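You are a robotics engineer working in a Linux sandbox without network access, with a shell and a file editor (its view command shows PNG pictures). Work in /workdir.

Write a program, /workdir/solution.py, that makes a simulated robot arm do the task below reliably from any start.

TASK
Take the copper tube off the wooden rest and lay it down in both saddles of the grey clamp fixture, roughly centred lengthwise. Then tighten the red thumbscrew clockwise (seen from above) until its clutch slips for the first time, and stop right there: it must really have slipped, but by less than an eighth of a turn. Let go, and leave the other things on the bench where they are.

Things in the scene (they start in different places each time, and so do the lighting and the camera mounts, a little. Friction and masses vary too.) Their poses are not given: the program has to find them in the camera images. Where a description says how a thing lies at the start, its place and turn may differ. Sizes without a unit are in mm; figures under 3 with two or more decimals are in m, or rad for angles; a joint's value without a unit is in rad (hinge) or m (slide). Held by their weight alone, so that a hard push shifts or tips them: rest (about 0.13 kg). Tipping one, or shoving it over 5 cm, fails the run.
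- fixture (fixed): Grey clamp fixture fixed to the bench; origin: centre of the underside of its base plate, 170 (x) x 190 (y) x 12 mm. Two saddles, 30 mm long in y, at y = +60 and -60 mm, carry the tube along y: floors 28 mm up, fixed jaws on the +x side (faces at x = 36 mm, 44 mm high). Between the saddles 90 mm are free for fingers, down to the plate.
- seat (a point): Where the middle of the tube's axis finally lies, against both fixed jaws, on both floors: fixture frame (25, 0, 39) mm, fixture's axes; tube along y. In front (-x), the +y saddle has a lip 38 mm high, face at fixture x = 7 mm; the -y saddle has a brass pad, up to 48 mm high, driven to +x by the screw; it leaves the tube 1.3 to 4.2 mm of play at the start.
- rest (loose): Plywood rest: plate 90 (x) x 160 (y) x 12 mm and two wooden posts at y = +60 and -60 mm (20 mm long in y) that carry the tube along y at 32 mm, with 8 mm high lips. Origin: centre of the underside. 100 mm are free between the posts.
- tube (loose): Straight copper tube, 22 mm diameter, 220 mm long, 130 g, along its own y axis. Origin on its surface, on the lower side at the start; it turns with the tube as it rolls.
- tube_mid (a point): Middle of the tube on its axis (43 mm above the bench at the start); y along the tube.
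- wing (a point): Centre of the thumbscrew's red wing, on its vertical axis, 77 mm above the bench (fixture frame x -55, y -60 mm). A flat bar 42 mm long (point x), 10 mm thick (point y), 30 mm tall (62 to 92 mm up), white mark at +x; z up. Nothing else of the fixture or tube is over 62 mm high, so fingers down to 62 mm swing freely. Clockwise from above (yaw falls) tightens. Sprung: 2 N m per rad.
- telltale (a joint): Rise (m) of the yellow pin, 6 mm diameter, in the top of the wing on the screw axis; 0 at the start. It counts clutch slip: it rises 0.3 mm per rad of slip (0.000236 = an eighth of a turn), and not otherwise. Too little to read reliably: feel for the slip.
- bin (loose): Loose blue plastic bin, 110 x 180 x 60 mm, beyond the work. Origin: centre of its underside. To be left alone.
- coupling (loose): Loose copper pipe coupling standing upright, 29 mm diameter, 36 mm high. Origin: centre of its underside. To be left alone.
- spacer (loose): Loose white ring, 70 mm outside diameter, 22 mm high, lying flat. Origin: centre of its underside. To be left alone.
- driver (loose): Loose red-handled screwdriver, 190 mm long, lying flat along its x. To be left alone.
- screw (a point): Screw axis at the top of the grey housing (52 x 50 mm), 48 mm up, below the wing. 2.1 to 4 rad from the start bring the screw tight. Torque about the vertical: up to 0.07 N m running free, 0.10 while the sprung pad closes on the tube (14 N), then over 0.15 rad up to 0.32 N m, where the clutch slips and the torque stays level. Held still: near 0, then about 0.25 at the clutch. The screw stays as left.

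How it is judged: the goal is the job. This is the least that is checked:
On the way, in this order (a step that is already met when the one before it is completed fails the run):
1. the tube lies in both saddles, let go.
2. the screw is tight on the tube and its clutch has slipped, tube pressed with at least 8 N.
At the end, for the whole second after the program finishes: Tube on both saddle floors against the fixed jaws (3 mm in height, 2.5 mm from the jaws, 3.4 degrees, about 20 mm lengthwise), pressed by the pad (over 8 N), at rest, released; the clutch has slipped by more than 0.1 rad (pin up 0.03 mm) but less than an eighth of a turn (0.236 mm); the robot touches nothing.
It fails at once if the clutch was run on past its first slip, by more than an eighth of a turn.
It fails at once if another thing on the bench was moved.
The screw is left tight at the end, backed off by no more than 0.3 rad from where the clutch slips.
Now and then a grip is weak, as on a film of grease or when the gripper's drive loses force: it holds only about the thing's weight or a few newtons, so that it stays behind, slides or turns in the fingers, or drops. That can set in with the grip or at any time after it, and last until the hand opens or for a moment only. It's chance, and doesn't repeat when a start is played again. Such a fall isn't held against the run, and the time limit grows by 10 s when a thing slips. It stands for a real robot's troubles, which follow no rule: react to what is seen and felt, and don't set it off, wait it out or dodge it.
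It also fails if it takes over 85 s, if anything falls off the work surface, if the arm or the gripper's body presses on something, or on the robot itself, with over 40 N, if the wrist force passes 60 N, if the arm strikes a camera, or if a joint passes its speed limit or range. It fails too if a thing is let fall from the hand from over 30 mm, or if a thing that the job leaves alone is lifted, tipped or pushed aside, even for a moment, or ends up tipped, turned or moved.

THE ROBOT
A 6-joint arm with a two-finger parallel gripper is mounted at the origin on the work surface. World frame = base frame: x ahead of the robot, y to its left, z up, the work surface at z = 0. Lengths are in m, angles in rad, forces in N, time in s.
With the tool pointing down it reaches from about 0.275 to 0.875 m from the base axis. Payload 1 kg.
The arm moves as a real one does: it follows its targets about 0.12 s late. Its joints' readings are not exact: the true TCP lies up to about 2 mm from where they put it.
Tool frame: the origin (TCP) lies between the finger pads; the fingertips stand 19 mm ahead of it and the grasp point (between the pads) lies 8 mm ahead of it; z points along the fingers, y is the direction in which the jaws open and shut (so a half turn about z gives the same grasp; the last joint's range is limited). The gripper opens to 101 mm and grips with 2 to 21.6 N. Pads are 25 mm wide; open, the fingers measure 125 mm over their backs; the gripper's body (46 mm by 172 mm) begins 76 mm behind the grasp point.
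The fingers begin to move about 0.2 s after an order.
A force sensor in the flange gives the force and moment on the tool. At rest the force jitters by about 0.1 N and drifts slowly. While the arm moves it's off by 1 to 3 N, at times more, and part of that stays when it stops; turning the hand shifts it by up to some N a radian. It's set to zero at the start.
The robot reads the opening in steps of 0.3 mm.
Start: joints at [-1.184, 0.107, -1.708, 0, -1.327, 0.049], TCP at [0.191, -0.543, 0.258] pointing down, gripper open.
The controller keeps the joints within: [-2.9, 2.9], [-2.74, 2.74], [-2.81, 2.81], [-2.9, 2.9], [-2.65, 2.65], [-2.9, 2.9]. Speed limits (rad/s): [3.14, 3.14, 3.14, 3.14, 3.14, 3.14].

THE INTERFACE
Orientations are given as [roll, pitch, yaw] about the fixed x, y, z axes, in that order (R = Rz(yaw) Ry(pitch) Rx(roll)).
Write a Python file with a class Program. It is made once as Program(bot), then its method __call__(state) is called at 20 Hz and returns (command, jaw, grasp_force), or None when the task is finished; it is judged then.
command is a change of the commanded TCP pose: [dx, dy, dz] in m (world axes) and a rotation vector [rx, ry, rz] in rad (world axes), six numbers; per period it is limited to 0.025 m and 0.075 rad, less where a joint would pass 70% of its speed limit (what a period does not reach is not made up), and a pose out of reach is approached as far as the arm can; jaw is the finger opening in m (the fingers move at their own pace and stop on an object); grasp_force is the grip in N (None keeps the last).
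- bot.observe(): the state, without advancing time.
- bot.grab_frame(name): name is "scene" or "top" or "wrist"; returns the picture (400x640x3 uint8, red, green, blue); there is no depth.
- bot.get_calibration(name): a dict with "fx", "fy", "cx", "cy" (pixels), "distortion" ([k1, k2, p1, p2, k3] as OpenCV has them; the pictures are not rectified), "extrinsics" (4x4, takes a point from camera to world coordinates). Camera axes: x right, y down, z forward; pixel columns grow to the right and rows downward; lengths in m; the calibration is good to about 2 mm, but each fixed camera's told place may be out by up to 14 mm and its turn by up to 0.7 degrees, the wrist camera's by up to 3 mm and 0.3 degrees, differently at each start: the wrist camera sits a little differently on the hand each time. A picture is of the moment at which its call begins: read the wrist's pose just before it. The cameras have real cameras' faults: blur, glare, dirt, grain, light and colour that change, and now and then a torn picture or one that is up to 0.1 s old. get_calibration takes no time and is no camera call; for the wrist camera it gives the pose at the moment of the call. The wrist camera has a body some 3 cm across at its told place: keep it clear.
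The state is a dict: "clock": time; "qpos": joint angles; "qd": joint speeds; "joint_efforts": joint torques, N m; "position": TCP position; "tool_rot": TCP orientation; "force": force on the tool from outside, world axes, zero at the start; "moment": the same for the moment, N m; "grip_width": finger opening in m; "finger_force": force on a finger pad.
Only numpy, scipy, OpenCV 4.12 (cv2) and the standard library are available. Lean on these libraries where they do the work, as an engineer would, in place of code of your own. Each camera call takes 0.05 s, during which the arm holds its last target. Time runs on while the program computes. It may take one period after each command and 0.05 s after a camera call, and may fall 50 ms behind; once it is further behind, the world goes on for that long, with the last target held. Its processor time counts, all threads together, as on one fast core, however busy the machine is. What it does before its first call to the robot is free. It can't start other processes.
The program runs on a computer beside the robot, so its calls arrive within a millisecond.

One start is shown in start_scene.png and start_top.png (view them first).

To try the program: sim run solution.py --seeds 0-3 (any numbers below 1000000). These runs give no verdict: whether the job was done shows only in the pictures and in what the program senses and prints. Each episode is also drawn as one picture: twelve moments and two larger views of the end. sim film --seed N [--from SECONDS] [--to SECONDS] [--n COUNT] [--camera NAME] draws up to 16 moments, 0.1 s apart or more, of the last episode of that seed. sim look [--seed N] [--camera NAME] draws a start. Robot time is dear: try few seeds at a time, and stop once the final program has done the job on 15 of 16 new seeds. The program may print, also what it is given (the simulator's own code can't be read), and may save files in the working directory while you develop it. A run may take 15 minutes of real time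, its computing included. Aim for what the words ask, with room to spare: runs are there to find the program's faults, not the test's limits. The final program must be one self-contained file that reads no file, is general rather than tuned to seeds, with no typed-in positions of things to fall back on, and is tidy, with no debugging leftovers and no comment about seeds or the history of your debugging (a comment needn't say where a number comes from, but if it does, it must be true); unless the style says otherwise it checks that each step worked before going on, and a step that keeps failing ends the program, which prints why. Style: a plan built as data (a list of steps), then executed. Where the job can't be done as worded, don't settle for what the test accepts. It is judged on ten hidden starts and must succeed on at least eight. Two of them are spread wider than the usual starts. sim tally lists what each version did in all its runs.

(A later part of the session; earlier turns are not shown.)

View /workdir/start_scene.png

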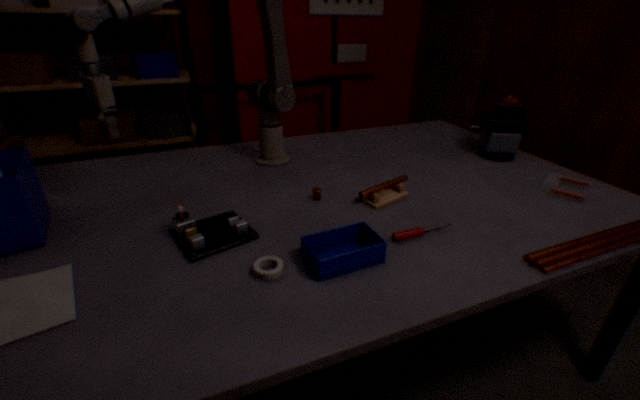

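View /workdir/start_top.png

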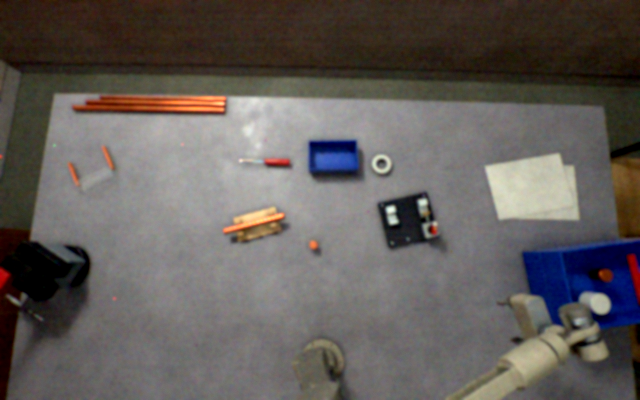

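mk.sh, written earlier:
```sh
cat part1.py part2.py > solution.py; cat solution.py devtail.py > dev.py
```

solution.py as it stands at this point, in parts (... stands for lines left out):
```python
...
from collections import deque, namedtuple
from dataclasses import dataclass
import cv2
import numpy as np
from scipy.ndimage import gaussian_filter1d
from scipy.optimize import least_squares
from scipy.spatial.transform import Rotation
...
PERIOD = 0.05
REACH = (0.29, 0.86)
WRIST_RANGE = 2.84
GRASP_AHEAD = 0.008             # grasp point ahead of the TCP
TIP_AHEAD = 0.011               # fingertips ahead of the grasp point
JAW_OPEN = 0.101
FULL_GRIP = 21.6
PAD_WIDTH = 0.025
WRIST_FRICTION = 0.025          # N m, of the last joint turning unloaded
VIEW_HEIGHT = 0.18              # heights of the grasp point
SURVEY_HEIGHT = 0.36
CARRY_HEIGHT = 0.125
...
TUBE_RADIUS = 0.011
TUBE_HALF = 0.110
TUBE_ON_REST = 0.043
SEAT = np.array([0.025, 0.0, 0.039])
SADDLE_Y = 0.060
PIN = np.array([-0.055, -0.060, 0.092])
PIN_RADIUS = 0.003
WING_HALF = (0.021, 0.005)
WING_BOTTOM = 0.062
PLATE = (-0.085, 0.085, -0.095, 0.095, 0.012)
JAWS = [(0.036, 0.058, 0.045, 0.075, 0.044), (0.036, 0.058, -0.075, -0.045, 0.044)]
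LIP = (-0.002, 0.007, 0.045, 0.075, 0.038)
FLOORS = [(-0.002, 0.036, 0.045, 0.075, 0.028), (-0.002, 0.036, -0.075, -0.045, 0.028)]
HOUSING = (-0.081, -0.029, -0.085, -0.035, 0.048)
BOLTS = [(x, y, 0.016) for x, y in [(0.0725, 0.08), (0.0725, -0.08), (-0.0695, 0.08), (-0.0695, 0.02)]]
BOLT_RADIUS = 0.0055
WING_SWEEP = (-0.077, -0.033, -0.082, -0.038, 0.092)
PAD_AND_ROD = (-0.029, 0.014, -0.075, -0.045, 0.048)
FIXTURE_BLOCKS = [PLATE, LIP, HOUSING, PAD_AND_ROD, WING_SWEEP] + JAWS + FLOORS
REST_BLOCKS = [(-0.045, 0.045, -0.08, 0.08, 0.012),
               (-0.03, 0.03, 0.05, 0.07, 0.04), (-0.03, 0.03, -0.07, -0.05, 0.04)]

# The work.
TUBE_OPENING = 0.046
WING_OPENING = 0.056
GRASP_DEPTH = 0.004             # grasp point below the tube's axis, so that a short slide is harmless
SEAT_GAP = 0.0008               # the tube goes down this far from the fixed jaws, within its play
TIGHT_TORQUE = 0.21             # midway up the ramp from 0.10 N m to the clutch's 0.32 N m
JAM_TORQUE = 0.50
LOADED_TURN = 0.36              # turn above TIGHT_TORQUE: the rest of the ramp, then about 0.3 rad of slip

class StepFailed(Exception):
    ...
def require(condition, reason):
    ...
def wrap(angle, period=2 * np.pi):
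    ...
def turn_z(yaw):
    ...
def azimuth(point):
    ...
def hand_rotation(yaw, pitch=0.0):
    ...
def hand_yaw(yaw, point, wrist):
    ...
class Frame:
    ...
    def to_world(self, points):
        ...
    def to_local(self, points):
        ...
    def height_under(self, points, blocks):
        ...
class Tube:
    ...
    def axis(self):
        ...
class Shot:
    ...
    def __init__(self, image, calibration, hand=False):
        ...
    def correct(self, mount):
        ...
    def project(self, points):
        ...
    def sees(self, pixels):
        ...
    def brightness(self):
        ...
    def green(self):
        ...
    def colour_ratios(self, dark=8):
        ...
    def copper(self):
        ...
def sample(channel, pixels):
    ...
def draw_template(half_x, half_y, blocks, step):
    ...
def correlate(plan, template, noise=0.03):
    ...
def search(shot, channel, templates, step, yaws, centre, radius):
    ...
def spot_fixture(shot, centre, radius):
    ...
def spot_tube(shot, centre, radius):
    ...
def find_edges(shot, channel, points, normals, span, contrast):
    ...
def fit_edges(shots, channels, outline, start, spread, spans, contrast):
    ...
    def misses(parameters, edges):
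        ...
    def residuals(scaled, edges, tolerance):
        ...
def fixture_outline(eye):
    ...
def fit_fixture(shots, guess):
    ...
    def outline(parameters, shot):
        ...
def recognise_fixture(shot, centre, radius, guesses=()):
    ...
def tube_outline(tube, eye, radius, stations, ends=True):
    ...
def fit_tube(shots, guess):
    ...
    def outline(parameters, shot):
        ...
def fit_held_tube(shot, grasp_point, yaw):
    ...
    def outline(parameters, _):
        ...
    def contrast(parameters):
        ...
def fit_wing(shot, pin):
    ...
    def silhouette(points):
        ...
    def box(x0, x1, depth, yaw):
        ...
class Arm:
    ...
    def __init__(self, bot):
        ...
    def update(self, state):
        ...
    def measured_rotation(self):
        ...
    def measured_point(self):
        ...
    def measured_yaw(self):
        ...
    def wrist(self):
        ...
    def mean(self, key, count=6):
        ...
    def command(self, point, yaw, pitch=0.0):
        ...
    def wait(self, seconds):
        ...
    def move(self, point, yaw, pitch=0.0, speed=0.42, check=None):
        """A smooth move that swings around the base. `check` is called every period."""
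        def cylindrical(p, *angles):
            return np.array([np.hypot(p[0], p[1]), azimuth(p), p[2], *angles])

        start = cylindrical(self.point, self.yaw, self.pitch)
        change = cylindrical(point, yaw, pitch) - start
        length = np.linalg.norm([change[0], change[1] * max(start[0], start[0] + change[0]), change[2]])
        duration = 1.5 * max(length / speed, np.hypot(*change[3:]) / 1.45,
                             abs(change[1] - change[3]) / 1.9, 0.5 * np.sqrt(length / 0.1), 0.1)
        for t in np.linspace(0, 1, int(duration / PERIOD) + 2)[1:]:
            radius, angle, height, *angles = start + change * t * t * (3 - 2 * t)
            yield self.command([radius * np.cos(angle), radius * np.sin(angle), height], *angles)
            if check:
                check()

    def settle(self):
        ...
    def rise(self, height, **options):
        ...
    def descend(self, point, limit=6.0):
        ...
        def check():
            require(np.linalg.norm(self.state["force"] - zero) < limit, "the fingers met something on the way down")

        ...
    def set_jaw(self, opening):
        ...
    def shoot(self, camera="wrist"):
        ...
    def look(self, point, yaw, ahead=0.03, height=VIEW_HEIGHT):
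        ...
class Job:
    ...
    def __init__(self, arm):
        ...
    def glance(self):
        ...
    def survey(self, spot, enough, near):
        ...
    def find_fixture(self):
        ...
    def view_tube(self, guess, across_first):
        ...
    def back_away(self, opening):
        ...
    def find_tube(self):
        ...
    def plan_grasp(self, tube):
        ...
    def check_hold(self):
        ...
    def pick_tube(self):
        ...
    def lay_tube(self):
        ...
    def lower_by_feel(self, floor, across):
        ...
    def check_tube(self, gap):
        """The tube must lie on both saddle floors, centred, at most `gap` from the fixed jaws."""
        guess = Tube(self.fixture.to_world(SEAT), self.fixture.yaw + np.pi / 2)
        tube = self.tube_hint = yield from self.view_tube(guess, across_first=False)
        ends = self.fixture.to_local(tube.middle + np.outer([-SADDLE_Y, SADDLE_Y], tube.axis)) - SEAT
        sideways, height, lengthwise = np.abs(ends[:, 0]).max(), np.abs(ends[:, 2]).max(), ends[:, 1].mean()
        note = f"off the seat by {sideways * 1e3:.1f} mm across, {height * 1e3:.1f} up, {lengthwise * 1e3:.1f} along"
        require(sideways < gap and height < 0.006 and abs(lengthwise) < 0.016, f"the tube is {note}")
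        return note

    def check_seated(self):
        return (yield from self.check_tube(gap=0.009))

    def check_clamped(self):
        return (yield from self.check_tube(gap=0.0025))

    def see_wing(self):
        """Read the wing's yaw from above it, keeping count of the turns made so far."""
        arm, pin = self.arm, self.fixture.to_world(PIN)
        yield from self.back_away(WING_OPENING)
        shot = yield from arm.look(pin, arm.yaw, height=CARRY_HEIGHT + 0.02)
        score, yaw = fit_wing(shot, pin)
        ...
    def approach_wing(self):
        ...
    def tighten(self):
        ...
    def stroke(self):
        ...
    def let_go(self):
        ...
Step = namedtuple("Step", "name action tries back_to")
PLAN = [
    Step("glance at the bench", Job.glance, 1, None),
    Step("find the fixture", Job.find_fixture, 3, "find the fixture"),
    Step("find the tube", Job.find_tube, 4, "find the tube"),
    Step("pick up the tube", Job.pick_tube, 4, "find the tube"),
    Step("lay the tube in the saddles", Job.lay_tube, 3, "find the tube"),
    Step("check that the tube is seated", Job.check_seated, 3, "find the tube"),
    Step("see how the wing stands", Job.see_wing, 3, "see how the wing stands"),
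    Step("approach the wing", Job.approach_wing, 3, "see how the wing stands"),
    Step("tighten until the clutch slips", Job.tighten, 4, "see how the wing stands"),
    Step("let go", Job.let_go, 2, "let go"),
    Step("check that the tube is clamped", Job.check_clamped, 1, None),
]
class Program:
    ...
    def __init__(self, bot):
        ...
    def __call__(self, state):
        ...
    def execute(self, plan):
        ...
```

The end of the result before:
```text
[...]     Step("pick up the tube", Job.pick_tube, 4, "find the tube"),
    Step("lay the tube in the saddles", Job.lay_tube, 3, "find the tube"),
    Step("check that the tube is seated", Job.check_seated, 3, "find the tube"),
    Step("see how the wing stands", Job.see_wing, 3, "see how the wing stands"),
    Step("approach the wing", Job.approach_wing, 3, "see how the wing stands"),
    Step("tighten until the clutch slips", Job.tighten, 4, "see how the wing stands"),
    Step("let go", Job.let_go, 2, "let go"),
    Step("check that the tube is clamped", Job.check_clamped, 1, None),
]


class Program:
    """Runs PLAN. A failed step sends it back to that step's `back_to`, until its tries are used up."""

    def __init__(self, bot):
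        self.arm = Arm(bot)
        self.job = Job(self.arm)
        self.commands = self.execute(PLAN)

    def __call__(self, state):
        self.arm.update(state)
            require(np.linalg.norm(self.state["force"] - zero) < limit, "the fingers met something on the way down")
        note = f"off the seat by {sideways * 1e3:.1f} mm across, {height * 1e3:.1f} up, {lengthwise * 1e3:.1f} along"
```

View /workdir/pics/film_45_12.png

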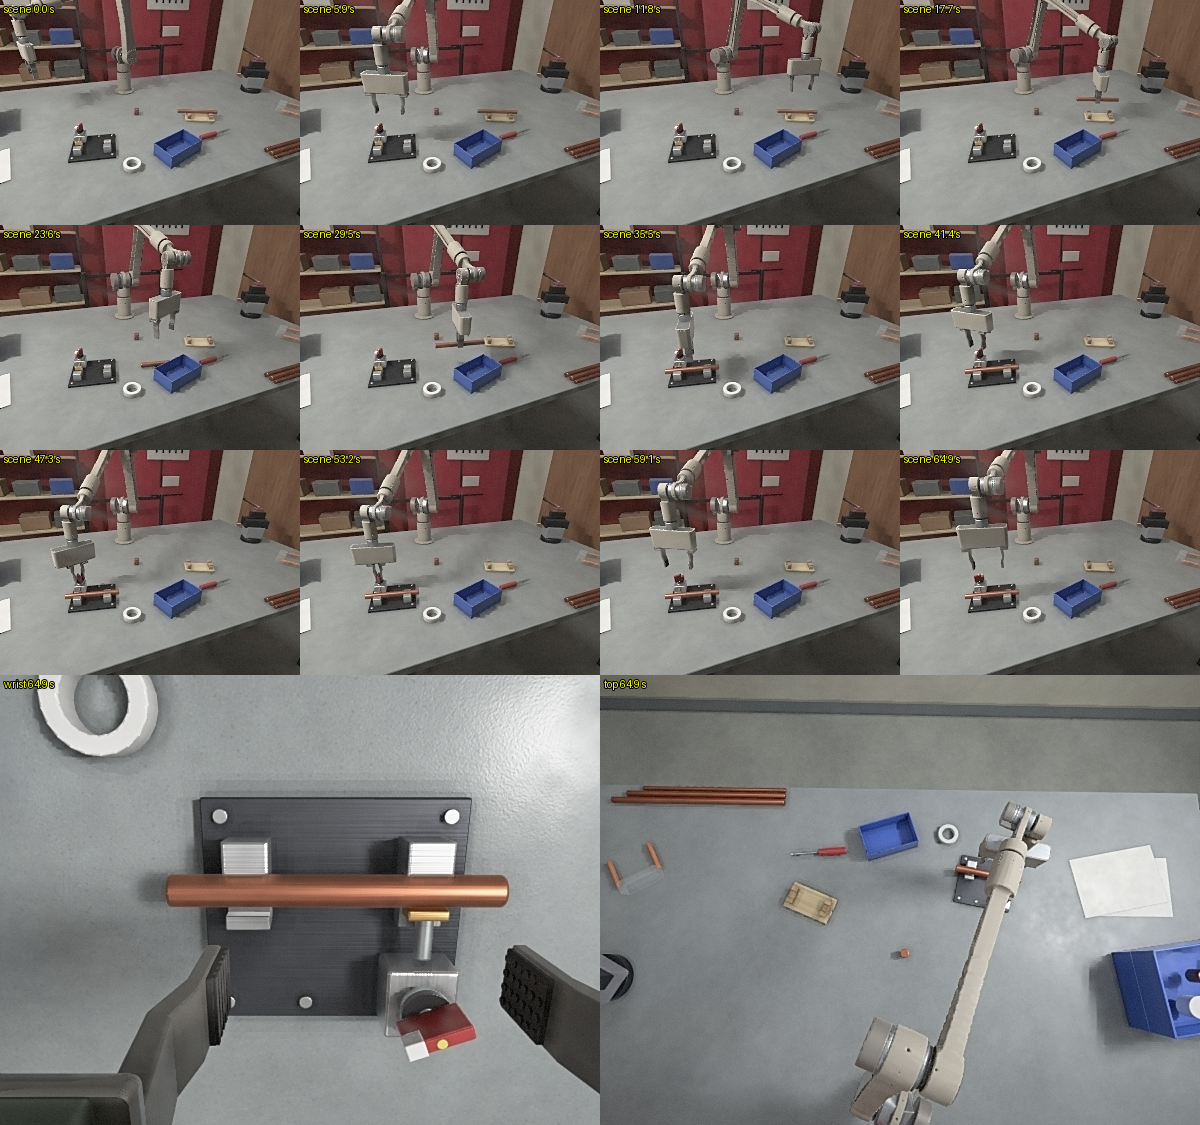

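```bash
cd /workdir; python3 - <<'E'
s=open('part2.py').read()
def rep(a,b):
    global s
    assert a in s,a
    s=s.replace(a,b)
def cut(a,b,new):
    global s
    i=s.index(a);j=s.index(b,i);s=s[:i]+new+s[j:]
cut('        """A smooth move that swings','            if check:','''        """A smooth move, straight unless that leads too near the base. `check` is called every period."""
        start = np.r_[self.point, self.yaw, self.pitch]
        change = np.r_[point, yaw, pitch] - start
        nearest = min(REACH[0], np.linalg.norm(start[:2]), np.linalg.norm(point[:2]))

        def path(count):
            t = np.linspace(0, 1, count + 1)
            poses = start + np.outer(t * t * (3 - 2 * t), change)
            poses[:, :2] *= np.maximum(1, nearest / np.linalg.norm(poses[:, :2], axis=1, keepdims=True))
            return poses

        draft = path(40)
        wrist_rate = 40 * np.abs(np.diff(azimuth(draft.T) - draft[:, 3])).max()
        length = np.linalg.norm(change[:3])
        duration = max(1.5 * length / speed, 1.5 * np.hypot(*change[3:]) / 1.45, wrist_rate / 1.9,
                       0.75 * np.sqrt(length / 0.1), 0.15)
        for pose in path(int(duration / PERIOD) + 1)[1:]:
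            yield self.command(pose[:3], *pose[3:])
''')
rep("limit=6.0","limit=7.0")
rep('''            require(np.linalg.norm(self.state["force"] - zero) < limit, "the fingers''','''            push = np.linalg.norm(self.state["force"] - zero)
            require(push < limit, "the fingers''')
rep('''note = f"off the seat by {sideways * 1e3:.1f} mm across, {height * 1e3:.1f} up, {lengthwise * 1e3:.1f} along"''','''note = (f"off the seat by {sideways * 1e3:.1f} mm across, {height * 1e3:.1f} in height,"
                f" {lengthwise * 1e3:.1f} along")''')
rep('''    def check_clamped(self):
''','''    def check_clamped(self):
        if self.arm.state["clock"] > TIME_LIMIT - 11:
            return "not checked: too little time is left"
''')
open('part2.py','w').write(s)
s=open('part1.py').read()
rep("# The work.\n","# The work.\nTIME_LIMIT = 85.0\n")
open('part1.py','w').write(s)
E
sh mk.sh; sim run solution.py --seeds 100-107 > f1.txt; grep -v 'done: \(glance\|find\|see how\|approach\|let go\|pick\|lay\)\|printed' f1.txt | sed 's/(forces.*limit)//'
```

```text
seed 100: ran (48.65 s, 1.2 s of it while the program computed)
  peaks : {'wrist_N': 5.64, 'joint_speed': 0.46}
     27.3 s  done: check that the tube is seated (off the seat by 0.4 mm across, 1.5 in height, -0.0 along)
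     39.9 s  done: tighten until the clutch slips (turned 3.37 rad, the last 0.36 under load, ending at 0.32 N m)
     47.1 s  done: check that the tube is clamped (off the seat by 0.3 mm across, 0.1 in height, 0.3 along)
seed 101: ran (52.41 s, 0.96 s of it while the program computed)
  peaks : {'wrist_N': 4.59, 'joint_speed': 0.51}
     25.7 s  done: check that the tube is seated (off the seat by 0.7 mm across, 2.9 in height, -1.4 along)
     43.6 s  done: tighten until the clutch slips (turned 4.33 rad, the last 0.37 under load, ending at 0.32 N m)
     50.9 s  done: check that the tube is clamped (off the seat by 0.7 mm across, 1.2 in height, -1.0 along)
seed 102: ran (48.42 s, 1.07 s of it while the program computed)
  peaks : {'wrist_N': 5.98, 'joint_speed': 0.47}
     26.9 s  done: check that the tube is seated (off the seat by 0.3 mm across, 3.0 in height, -0.5 along)
     39.6 s  done: tighten until the clutch slips (turned 3.41 rad, the last 0.36 under load, ending at 0.33 N m)
     46.9 s  done: check that the tube is clamped (off the seat by 0.5 mm across, 1.9 in height, 0.1 along)
seed 103: ran (45.7 s, 1.25 s of it while the program computed)
  peaks : {'wrist_N': 5.37, 'joint_speed': 0.58}
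     26.2 s  done: check that the tube is seated (off the seat by 0.3 mm across, 1.1 in height, -0.9 along)
     36.9 s  done: tighten until the clutch slips (turned 2.71 rad, the last 0.37 under load, ending at 0.33 N m)
     44.2 s  done: check that the tube is clamped (off the seat by 0.7 mm across, 1.0 in height, -1.0 along)
seed 104: ran (47.34 s, 0.89 s of it while the program computed)
  peaks : {'wrist_N': 5.87, 'joint_speed': 0.47}
     27.3 s  done: check that the tube is seated (off the seat by 0.6 mm across, 1.8 in height, -0.3 along)
     38.6 s  done: tighten until the clutch slips (turned 2.90 rad, the last 0.36 under load, ending at 0.32 N m)
     45.8 s  done: check that the tube is clamped (off the seat by 0.3 mm across, 0.3 in height, -0.1 along)
seed 105: ran (57.99 s, 1.99 s of it while the program computed)
  peaks : {'wrist_N': 6.39, 'joint_speed': 0.54}
      2.7 s  failed: find the fixture: the fixture is not where it seemed to be
     34.8 s  done: check that the tube is seated (off the seat by 0.2 mm across, 2.9 in height, -0.5 along)
     49.2 s  done: tighten until the clutch slips (turned 3.99 rad, the last 0.37 under load, ending at 0.33 N m)
     56.5 s  done: check that the tube is clamped (off the seat by 0.3 mm across, 1.1 in height, -0.3 along)
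seed 106: ran (52.63 s, 0.88 s of it while the program computed)
  peaks : {'wrist_N': 6.25, 'joint_speed': 0.59}
     26.3 s  done: check that the tube is seated (off the seat by 1.0 mm across, 0.7 in height, -0.4 along)
     43.8 s  done: tighten until the clutch slips (turned 4.14 rad, the last 0.37 under load, ending at 0.32 N m)
     51.1 s  done: check that the tube is clamped (off the seat by 0.7 mm across, 0.4 in height, -0.4 along)
seed 107: ran (52.15 s, 0.9 s of it while the program computed)
  peaks : {'wrist_N': 4.9, 'joint_speed': 0.46}
     28.5 s  done: check that the tube is seated (off the seat by 0.4 mm across, 0.7 in height, -0.5 along)
     43.3 s  done: tighten until the clutch slips (turned 4.17 rad, the last 0.37 under load, ending at 0.32 N m)
     50.6 s  done: check that the tube is clamped (off the seat by 0.3 mm across, 0.5 in height, -0.2 along)
seed 100 drawn, picture: /workdir/pics/film_53_100.png
seed 101 drawn, picture: /workdir/pics/film_53_101.png
seed 102 drawn, picture: /workdir/pics/film_53_102.png
seed 103 drawn, picture: /workdir/pics/film_53_103.png
seed 104 drawn, picture: /workdir/pics/film_53_104.png
seed 105 drawn, picture: /workdir/pics/film_53_105.png
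seed 106 drawn, picture: /workdir/pics/film_53_106.png
seed 107 drawn, picture: /workdir/pics/film_53_107.png
8 run
```

```bash
cd /workdir; sim run solution.py --seeds 108-115 > f2.txt; grep -v 'done: \(glance\|find\|see how\|approach\|let go\|pick\|lay\)\|printed\|drawn' f2.txt | sed 's/(forces.*limit)//'; python3 - <<'E'
import cv2,glob,numpy as np
for name,r in (('m0.png',range(100,108)),('m2.png',range(108,116))):
    o=[]
    for k in r:
        im=cv2.imread(glob.glob('pics/film_*_%d.png'%k)[0])
        o.append(np.hstack([np.vstack([im[:225,:300],im[450:675,900:]]),im[675:,:600]]))
    cv2.imwrite(name,np.vstack([np.hstack(o[i:i+2]) for i in range(0,8,2)]))
E
sim tally | tail -20
```

View /workdir/m0.png

View /workdir/m2.png

```text
seed 108: ran (50.46 s, 0.91 s of it while the program computed)
  peaks : {'wrist_N': 5.51, 'joint_speed': 0.46}
     26.6 s  done: check that the tube is seated (off the seat by 0.3 mm across, 2.7 in height, -0.4 along)
     41.7 s  done: tighten until the clutch slips (turned 4.24 rad, the last 0.38 under load, ending at 0.32 N m)
     49.0 s  done: check that the tube is clamped (off the seat by 0.3 mm across, 0.6 in height, -0.3 along)
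seed 109: ran (51.91 s, 1.01 s of it while the program computed)
  peaks : {'wrist_N': 5.61, 'joint_speed': 0.59}
     25.7 s  done: check that the tube is seated (off the seat by 0.8 mm across, 2.0 in height, -1.1 along)
     43.2 s  done: tighten until the clutch slips (turned 4.06 rad, the last 0.37 under load, ending at 0.32 N m)
     50.4 s  done: check that the tube is clamped (off the seat by 0.9 mm across, 1.8 in height, -1.0 along)
seed 110: ran (46.03 s, 0.92 s of it while the program computed)
  peaks : {'wrist_N': 5.71, 'joint_speed': 0.58}
     24.9 s  done: check that the tube is seated (off the seat by 0.2 mm across, 0.8 in height, -1.4 along)
     37.3 s  done: tighten until the clutch slips (turned 3.29 rad, the last 0.37 under load, ending at 0.32 N m)
     44.6 s  done: check that the tube is clamped (off the seat by 0.4 mm across, 1.0 in height, -1.0 along)
seed 111: ran (48.87 s, 1.17 s of it while the program computed)
  peaks : {'wrist_N': 3.36, 'joint_speed': 0.46}
     26.5 s  done: check that the tube is seated (off the seat by 0.2 mm across, 2.0 in height, -1.2 along)
     40.1 s  done: tighten until the clutch slips (turned 3.71 rad, the last 0.37 under load, ending at 0.32 N m)
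     47.4 s  done: check that the tube is clamped (off the seat by 0.4 mm across, 1.9 in height, -0.9 along)
seed 112: ran (47.94 s, 0.94 s of it while the program computed)
  peaks : {'wrist_N': 6.03, 'joint_speed': 0.47}
     27.7 s  done: check that the tube is seated (off the seat by 0.2 mm across, 3.8 in height, -0.1 along)
     39.2 s  done: tighten until the clutch slips (turned 2.99 rad, the last 0.36 under load, ending at 0.33 N m)
     46.4 s  done: check that the tube is clamped (off the seat by 0.4 mm across, 2.2 in height, 0.2 along)
seed 113: ran (48.99 s, 1.44 s of it while the program computed)
  peaks : {'wrist_N': 5.63, 'joint_speed': 0.46}
     27.0 s  failed: check that the tube is seated: the views of the tube disagree
     29.9 s  failed: find the tube: the views of the tube disagree
     35.7 s  failed: find the tube: the views of the tube disagree
     41.6 s  failed: find the tube: the views of the tube disagree
     47.5 s  failed: find the tube: the views of the tube disagree
    Giving up: 'find the tube' failed 4 time(s): the views of the tube disagree
seed 114: ran (62.28 s, 0.78 s of it while the program computed)
  peaks : {'wrist_N': 5.08, 'joint_speed': 0.46}
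     12.2 s  failed: find the tube: the tube is not where it seemed to be
     36.1 s  done: check that the tube is seated (off the seat by 0.0 mm across, 0.7 in height, -1.3 along)
     53.5 s  done: tighten until the clutch slips (turned 4.05 rad, the last 0.37 under load, ending at 0.31 N m)
     60.8 s  done: check that the tube is clamped (off the seat by 0.4 mm across, 0.6 in height, -1.5 along)
seed 115: ran (51.63 s, 0.98 s of it while the program computed)
  peaks : {'wrist_N': 6.83, 'joint_speed': 0.58}
     25.2 s  done: check that the tube is seated (off the seat by 1.0 mm across, 4.0 in height, -1.6 along)
     42.8 s  done: tighten until the clutch slips (turned 4.16 rad, the last 0.37 under load, ending at 0.32 N m)
     50.1 s  done: check that the tube is clamped (off the seat by 0.7 mm across, 2.3 in height, -1.9 along)
8 run
version 1, probe0.py: 12 runs, on seeds 0-11; peak wrist force 0 N, highest fall 0 mm, largest shift of a thing to be left alone 0 mm
version 2, probe1.py: 4 runs, on seeds 2-3,8,11; peak wrist force 2 N, highest fall 0 mm, largest shift of a thing to be left alone 0 mm
version 3, dev.py: 2 runs, on seeds 3,8; peak wrist force 6 N, highest fall 0 mm, largest shift of a thing to be left alone 0 mm
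version 4, dev.py: 6 runs, on seeds 4-9; peak wrist force 7 N, highest fall 0 mm, largest shift of a thing to be left alone 0 mm
version 5, dev.py: 8 runs, on seeds 10-17; peak wrist force 7 N, highest fall 0 mm, largest shift of a thing to be left alone 0 mm
version 6, devi.py: 8 runs, on seeds 10-17; peak wrist force 27 N, highest fall 67 mm, largest shift of a thing to be left alone 0 mm
version 7, devi.py: 5 runs, on seeds 10-13,16; peak wrist force 6 N, highest fall 85 mm, largest shift of a thing to be left alone 0 mm
version 8, solution.py as it stands: 16 runs, on seeds 100-115; peak wrist force 7 N, highest fall 0 mm, largest shift of a thing to be left alone 0 mm
```

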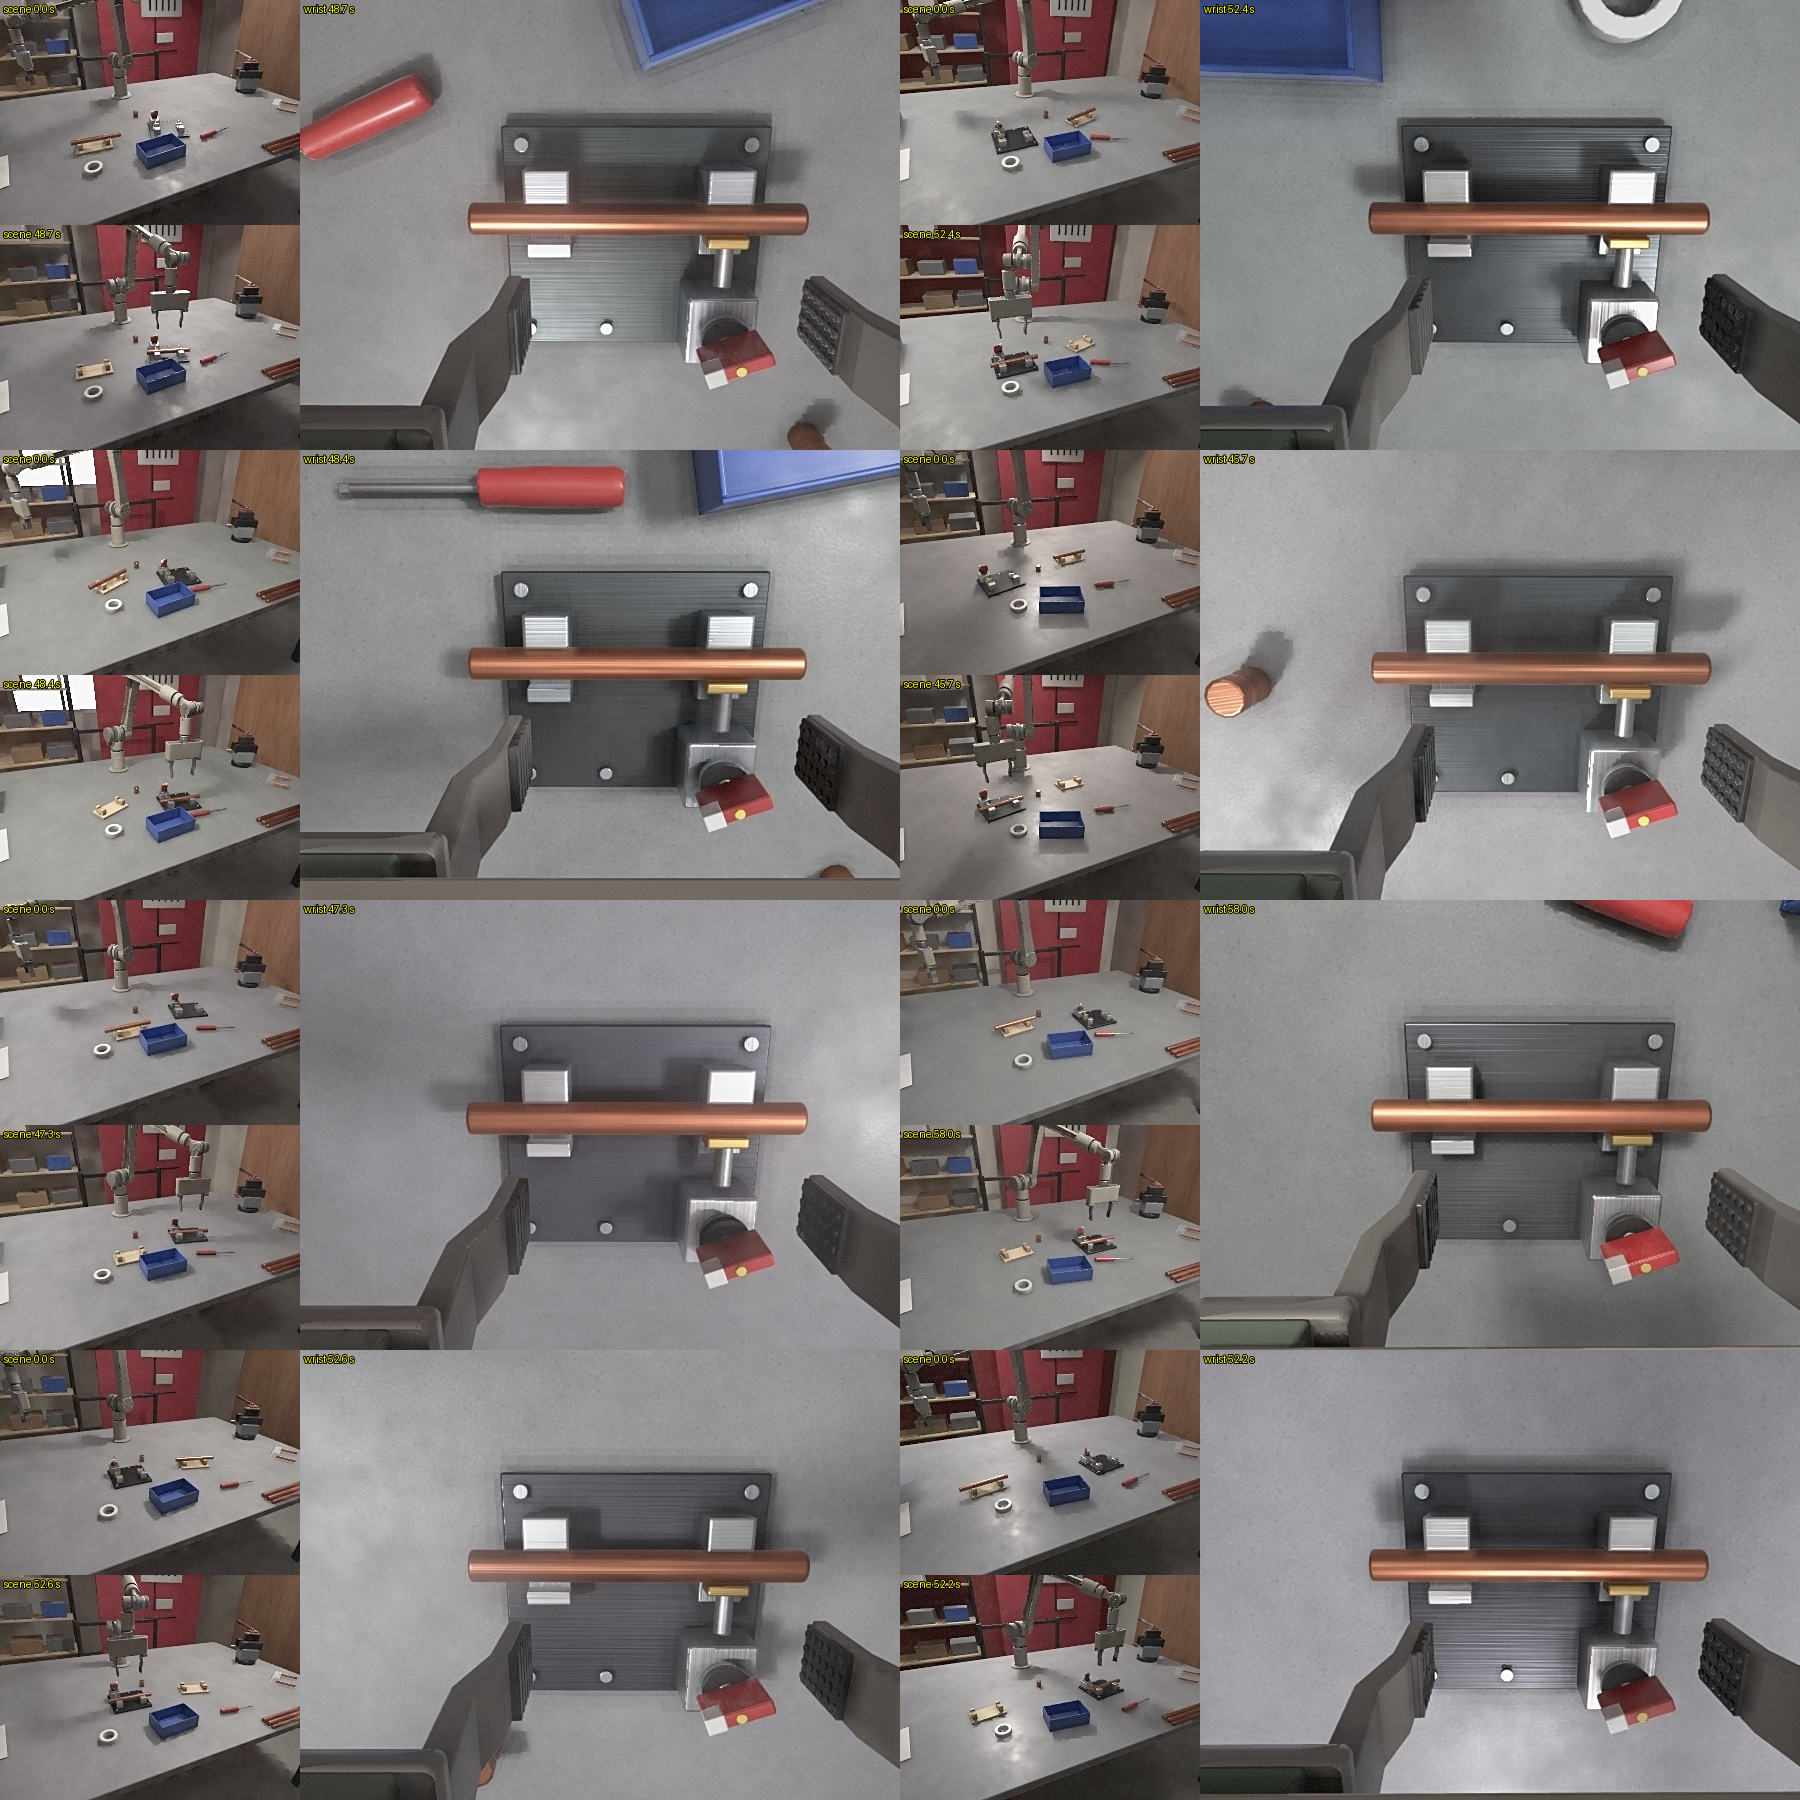

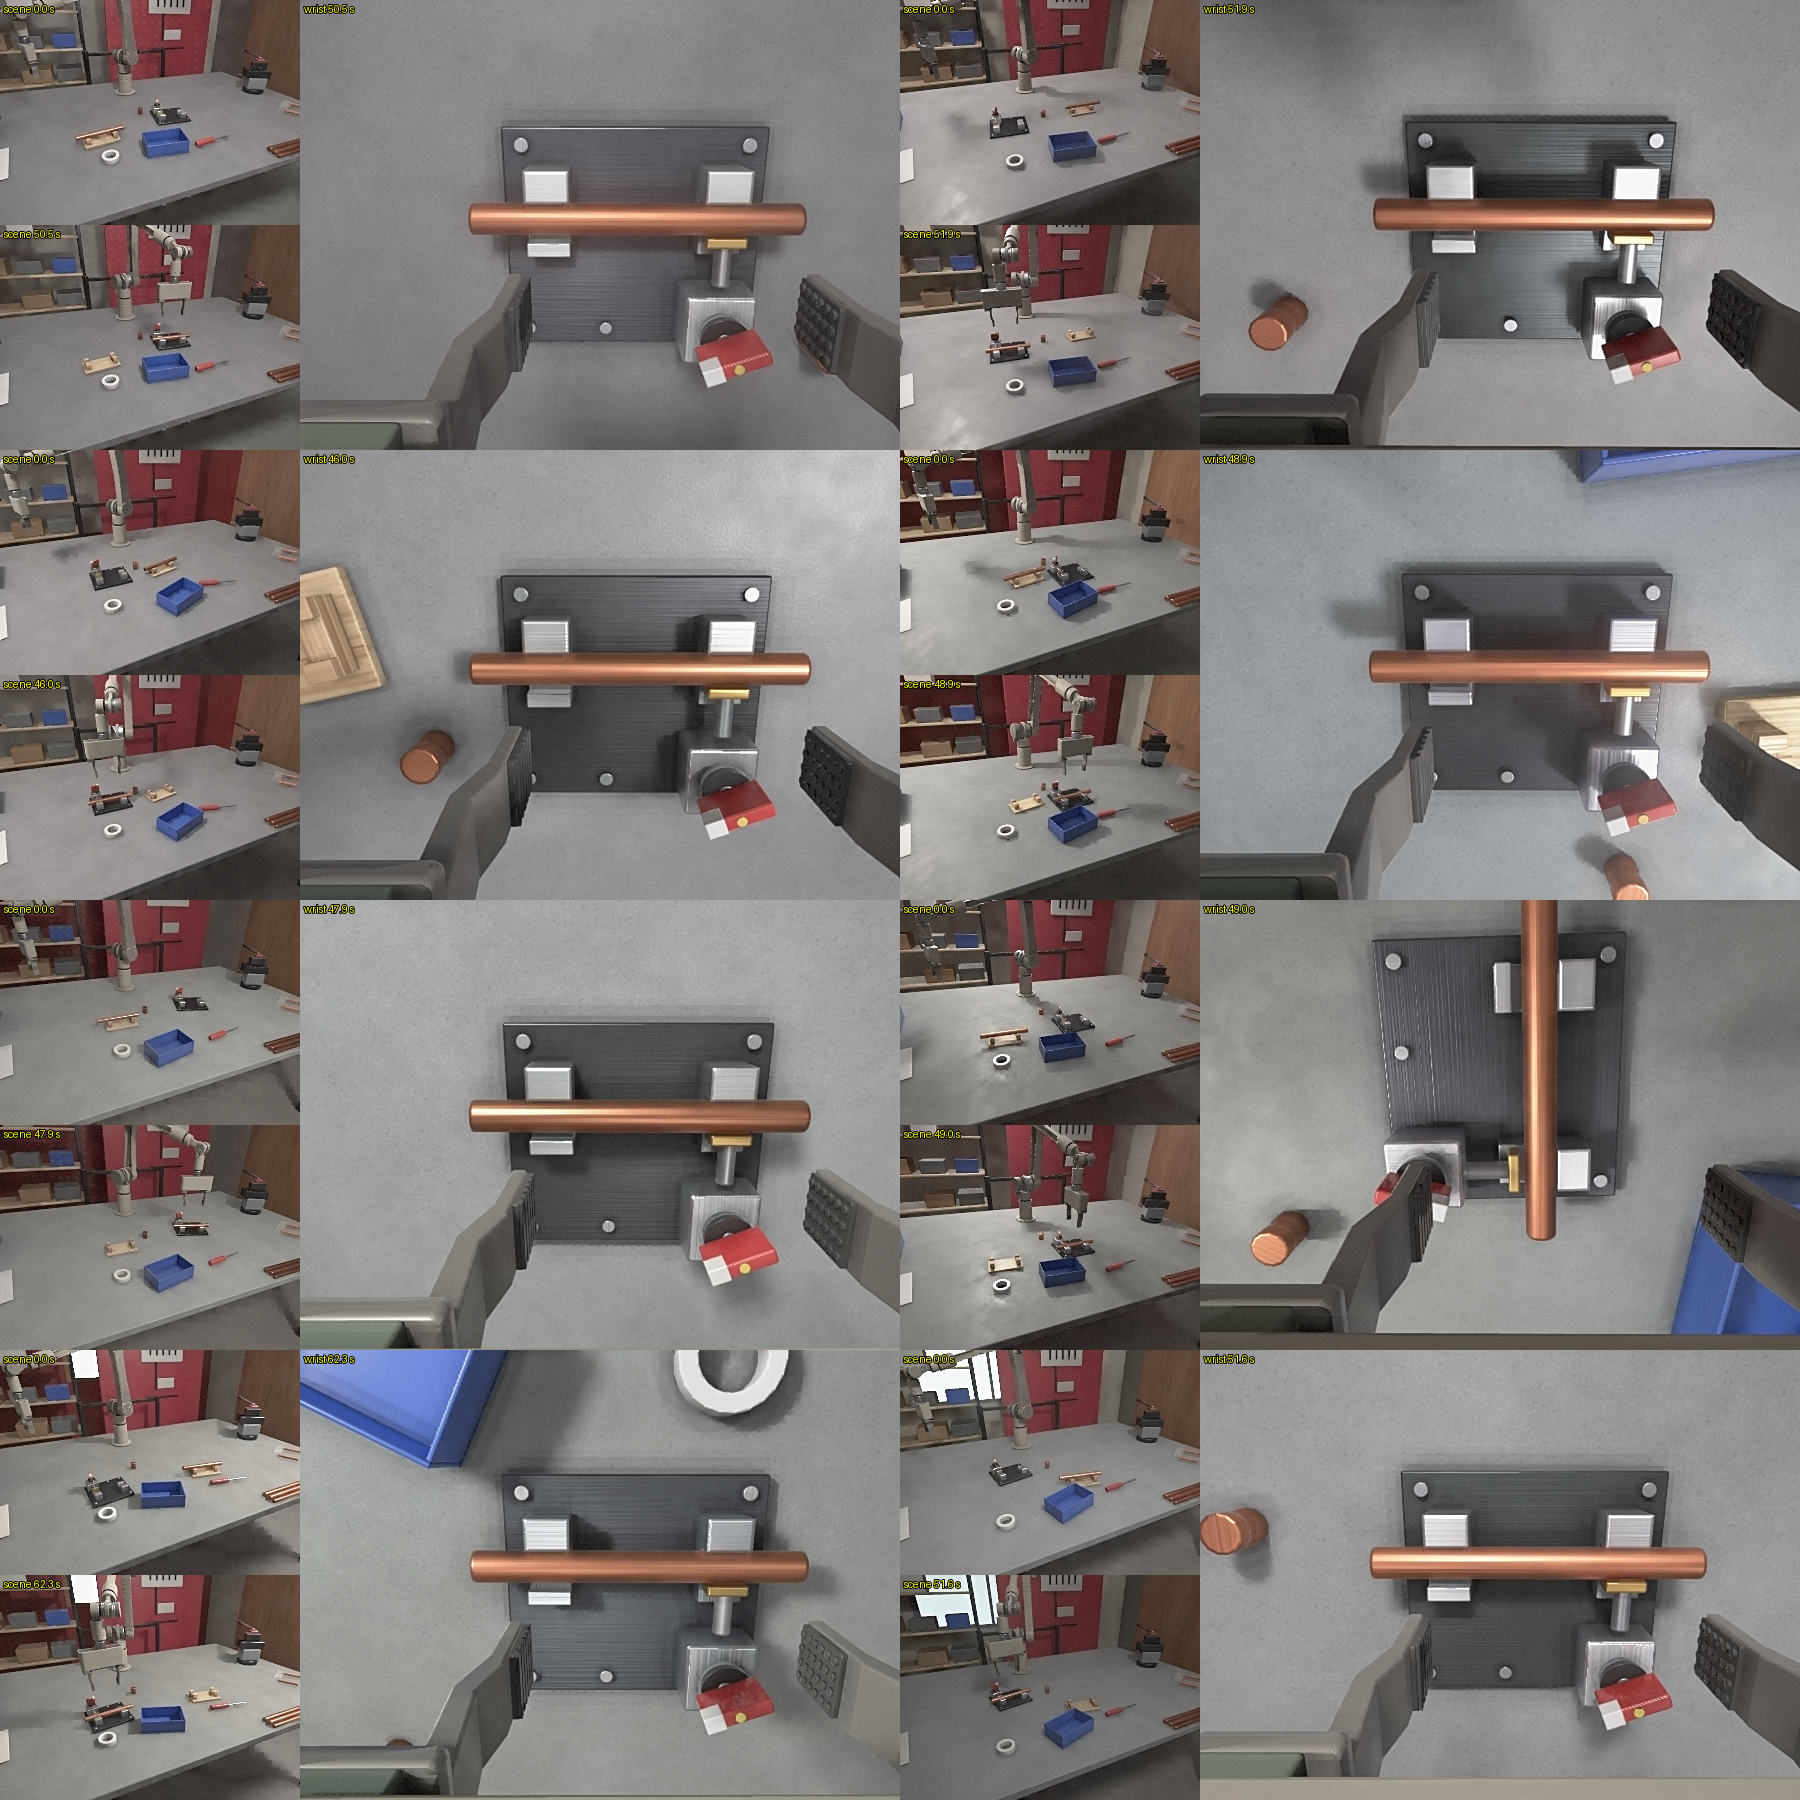

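```bash
cd /workdir; grep -n -i 'print(\|open(\|seed\|pickle\|^import\|^from' solution.py; wc -l solution.py; mkdir -p scratch; mv d part?.py dev*.py inj.py modes.py probe?.py t?.py v*.py an.py coarse.py plot.py *.sh *.txt m*.png scratch/; rm -rf __pycache__; ls; sim tally solution.py | tail -2
```

```text
7:from collections import deque, namedtuple
8:from dataclasses import dataclass
10:import cv2
11:import numpy as np
12:from scipy.ndimage import gaussian_filter1d
13:from scipy.optimize import least_squares
14:from scipy.spatial.transform import Rotation
860:                print(f"{self.arm.state['clock']:5.1f} s  done: {step.name}" + (f" ({note})" if note else ""))
864:                print(f"{self.arm.state['clock']:5.1f} s  failed: {step.name}: {reason}")
866:                    print(f"Giving up: '{step.name}' failed {step.tries} time(s): {reason}")
868 solution.py
pics
scratch
solution.py
start_scene.png
start_top.png
version 7, devi.py: 5 runs, on seeds 10-13,16; peak wrist force 6 N, highest fall 85 mm, largest shift of a thing to be left alone 0 mm
version 8, solution.py as it stands: 16 runs, on seeds 100-115; peak wrist force 7 N, highest fall 0 mm, largest shift of a thing to be left alone 0 mm
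```

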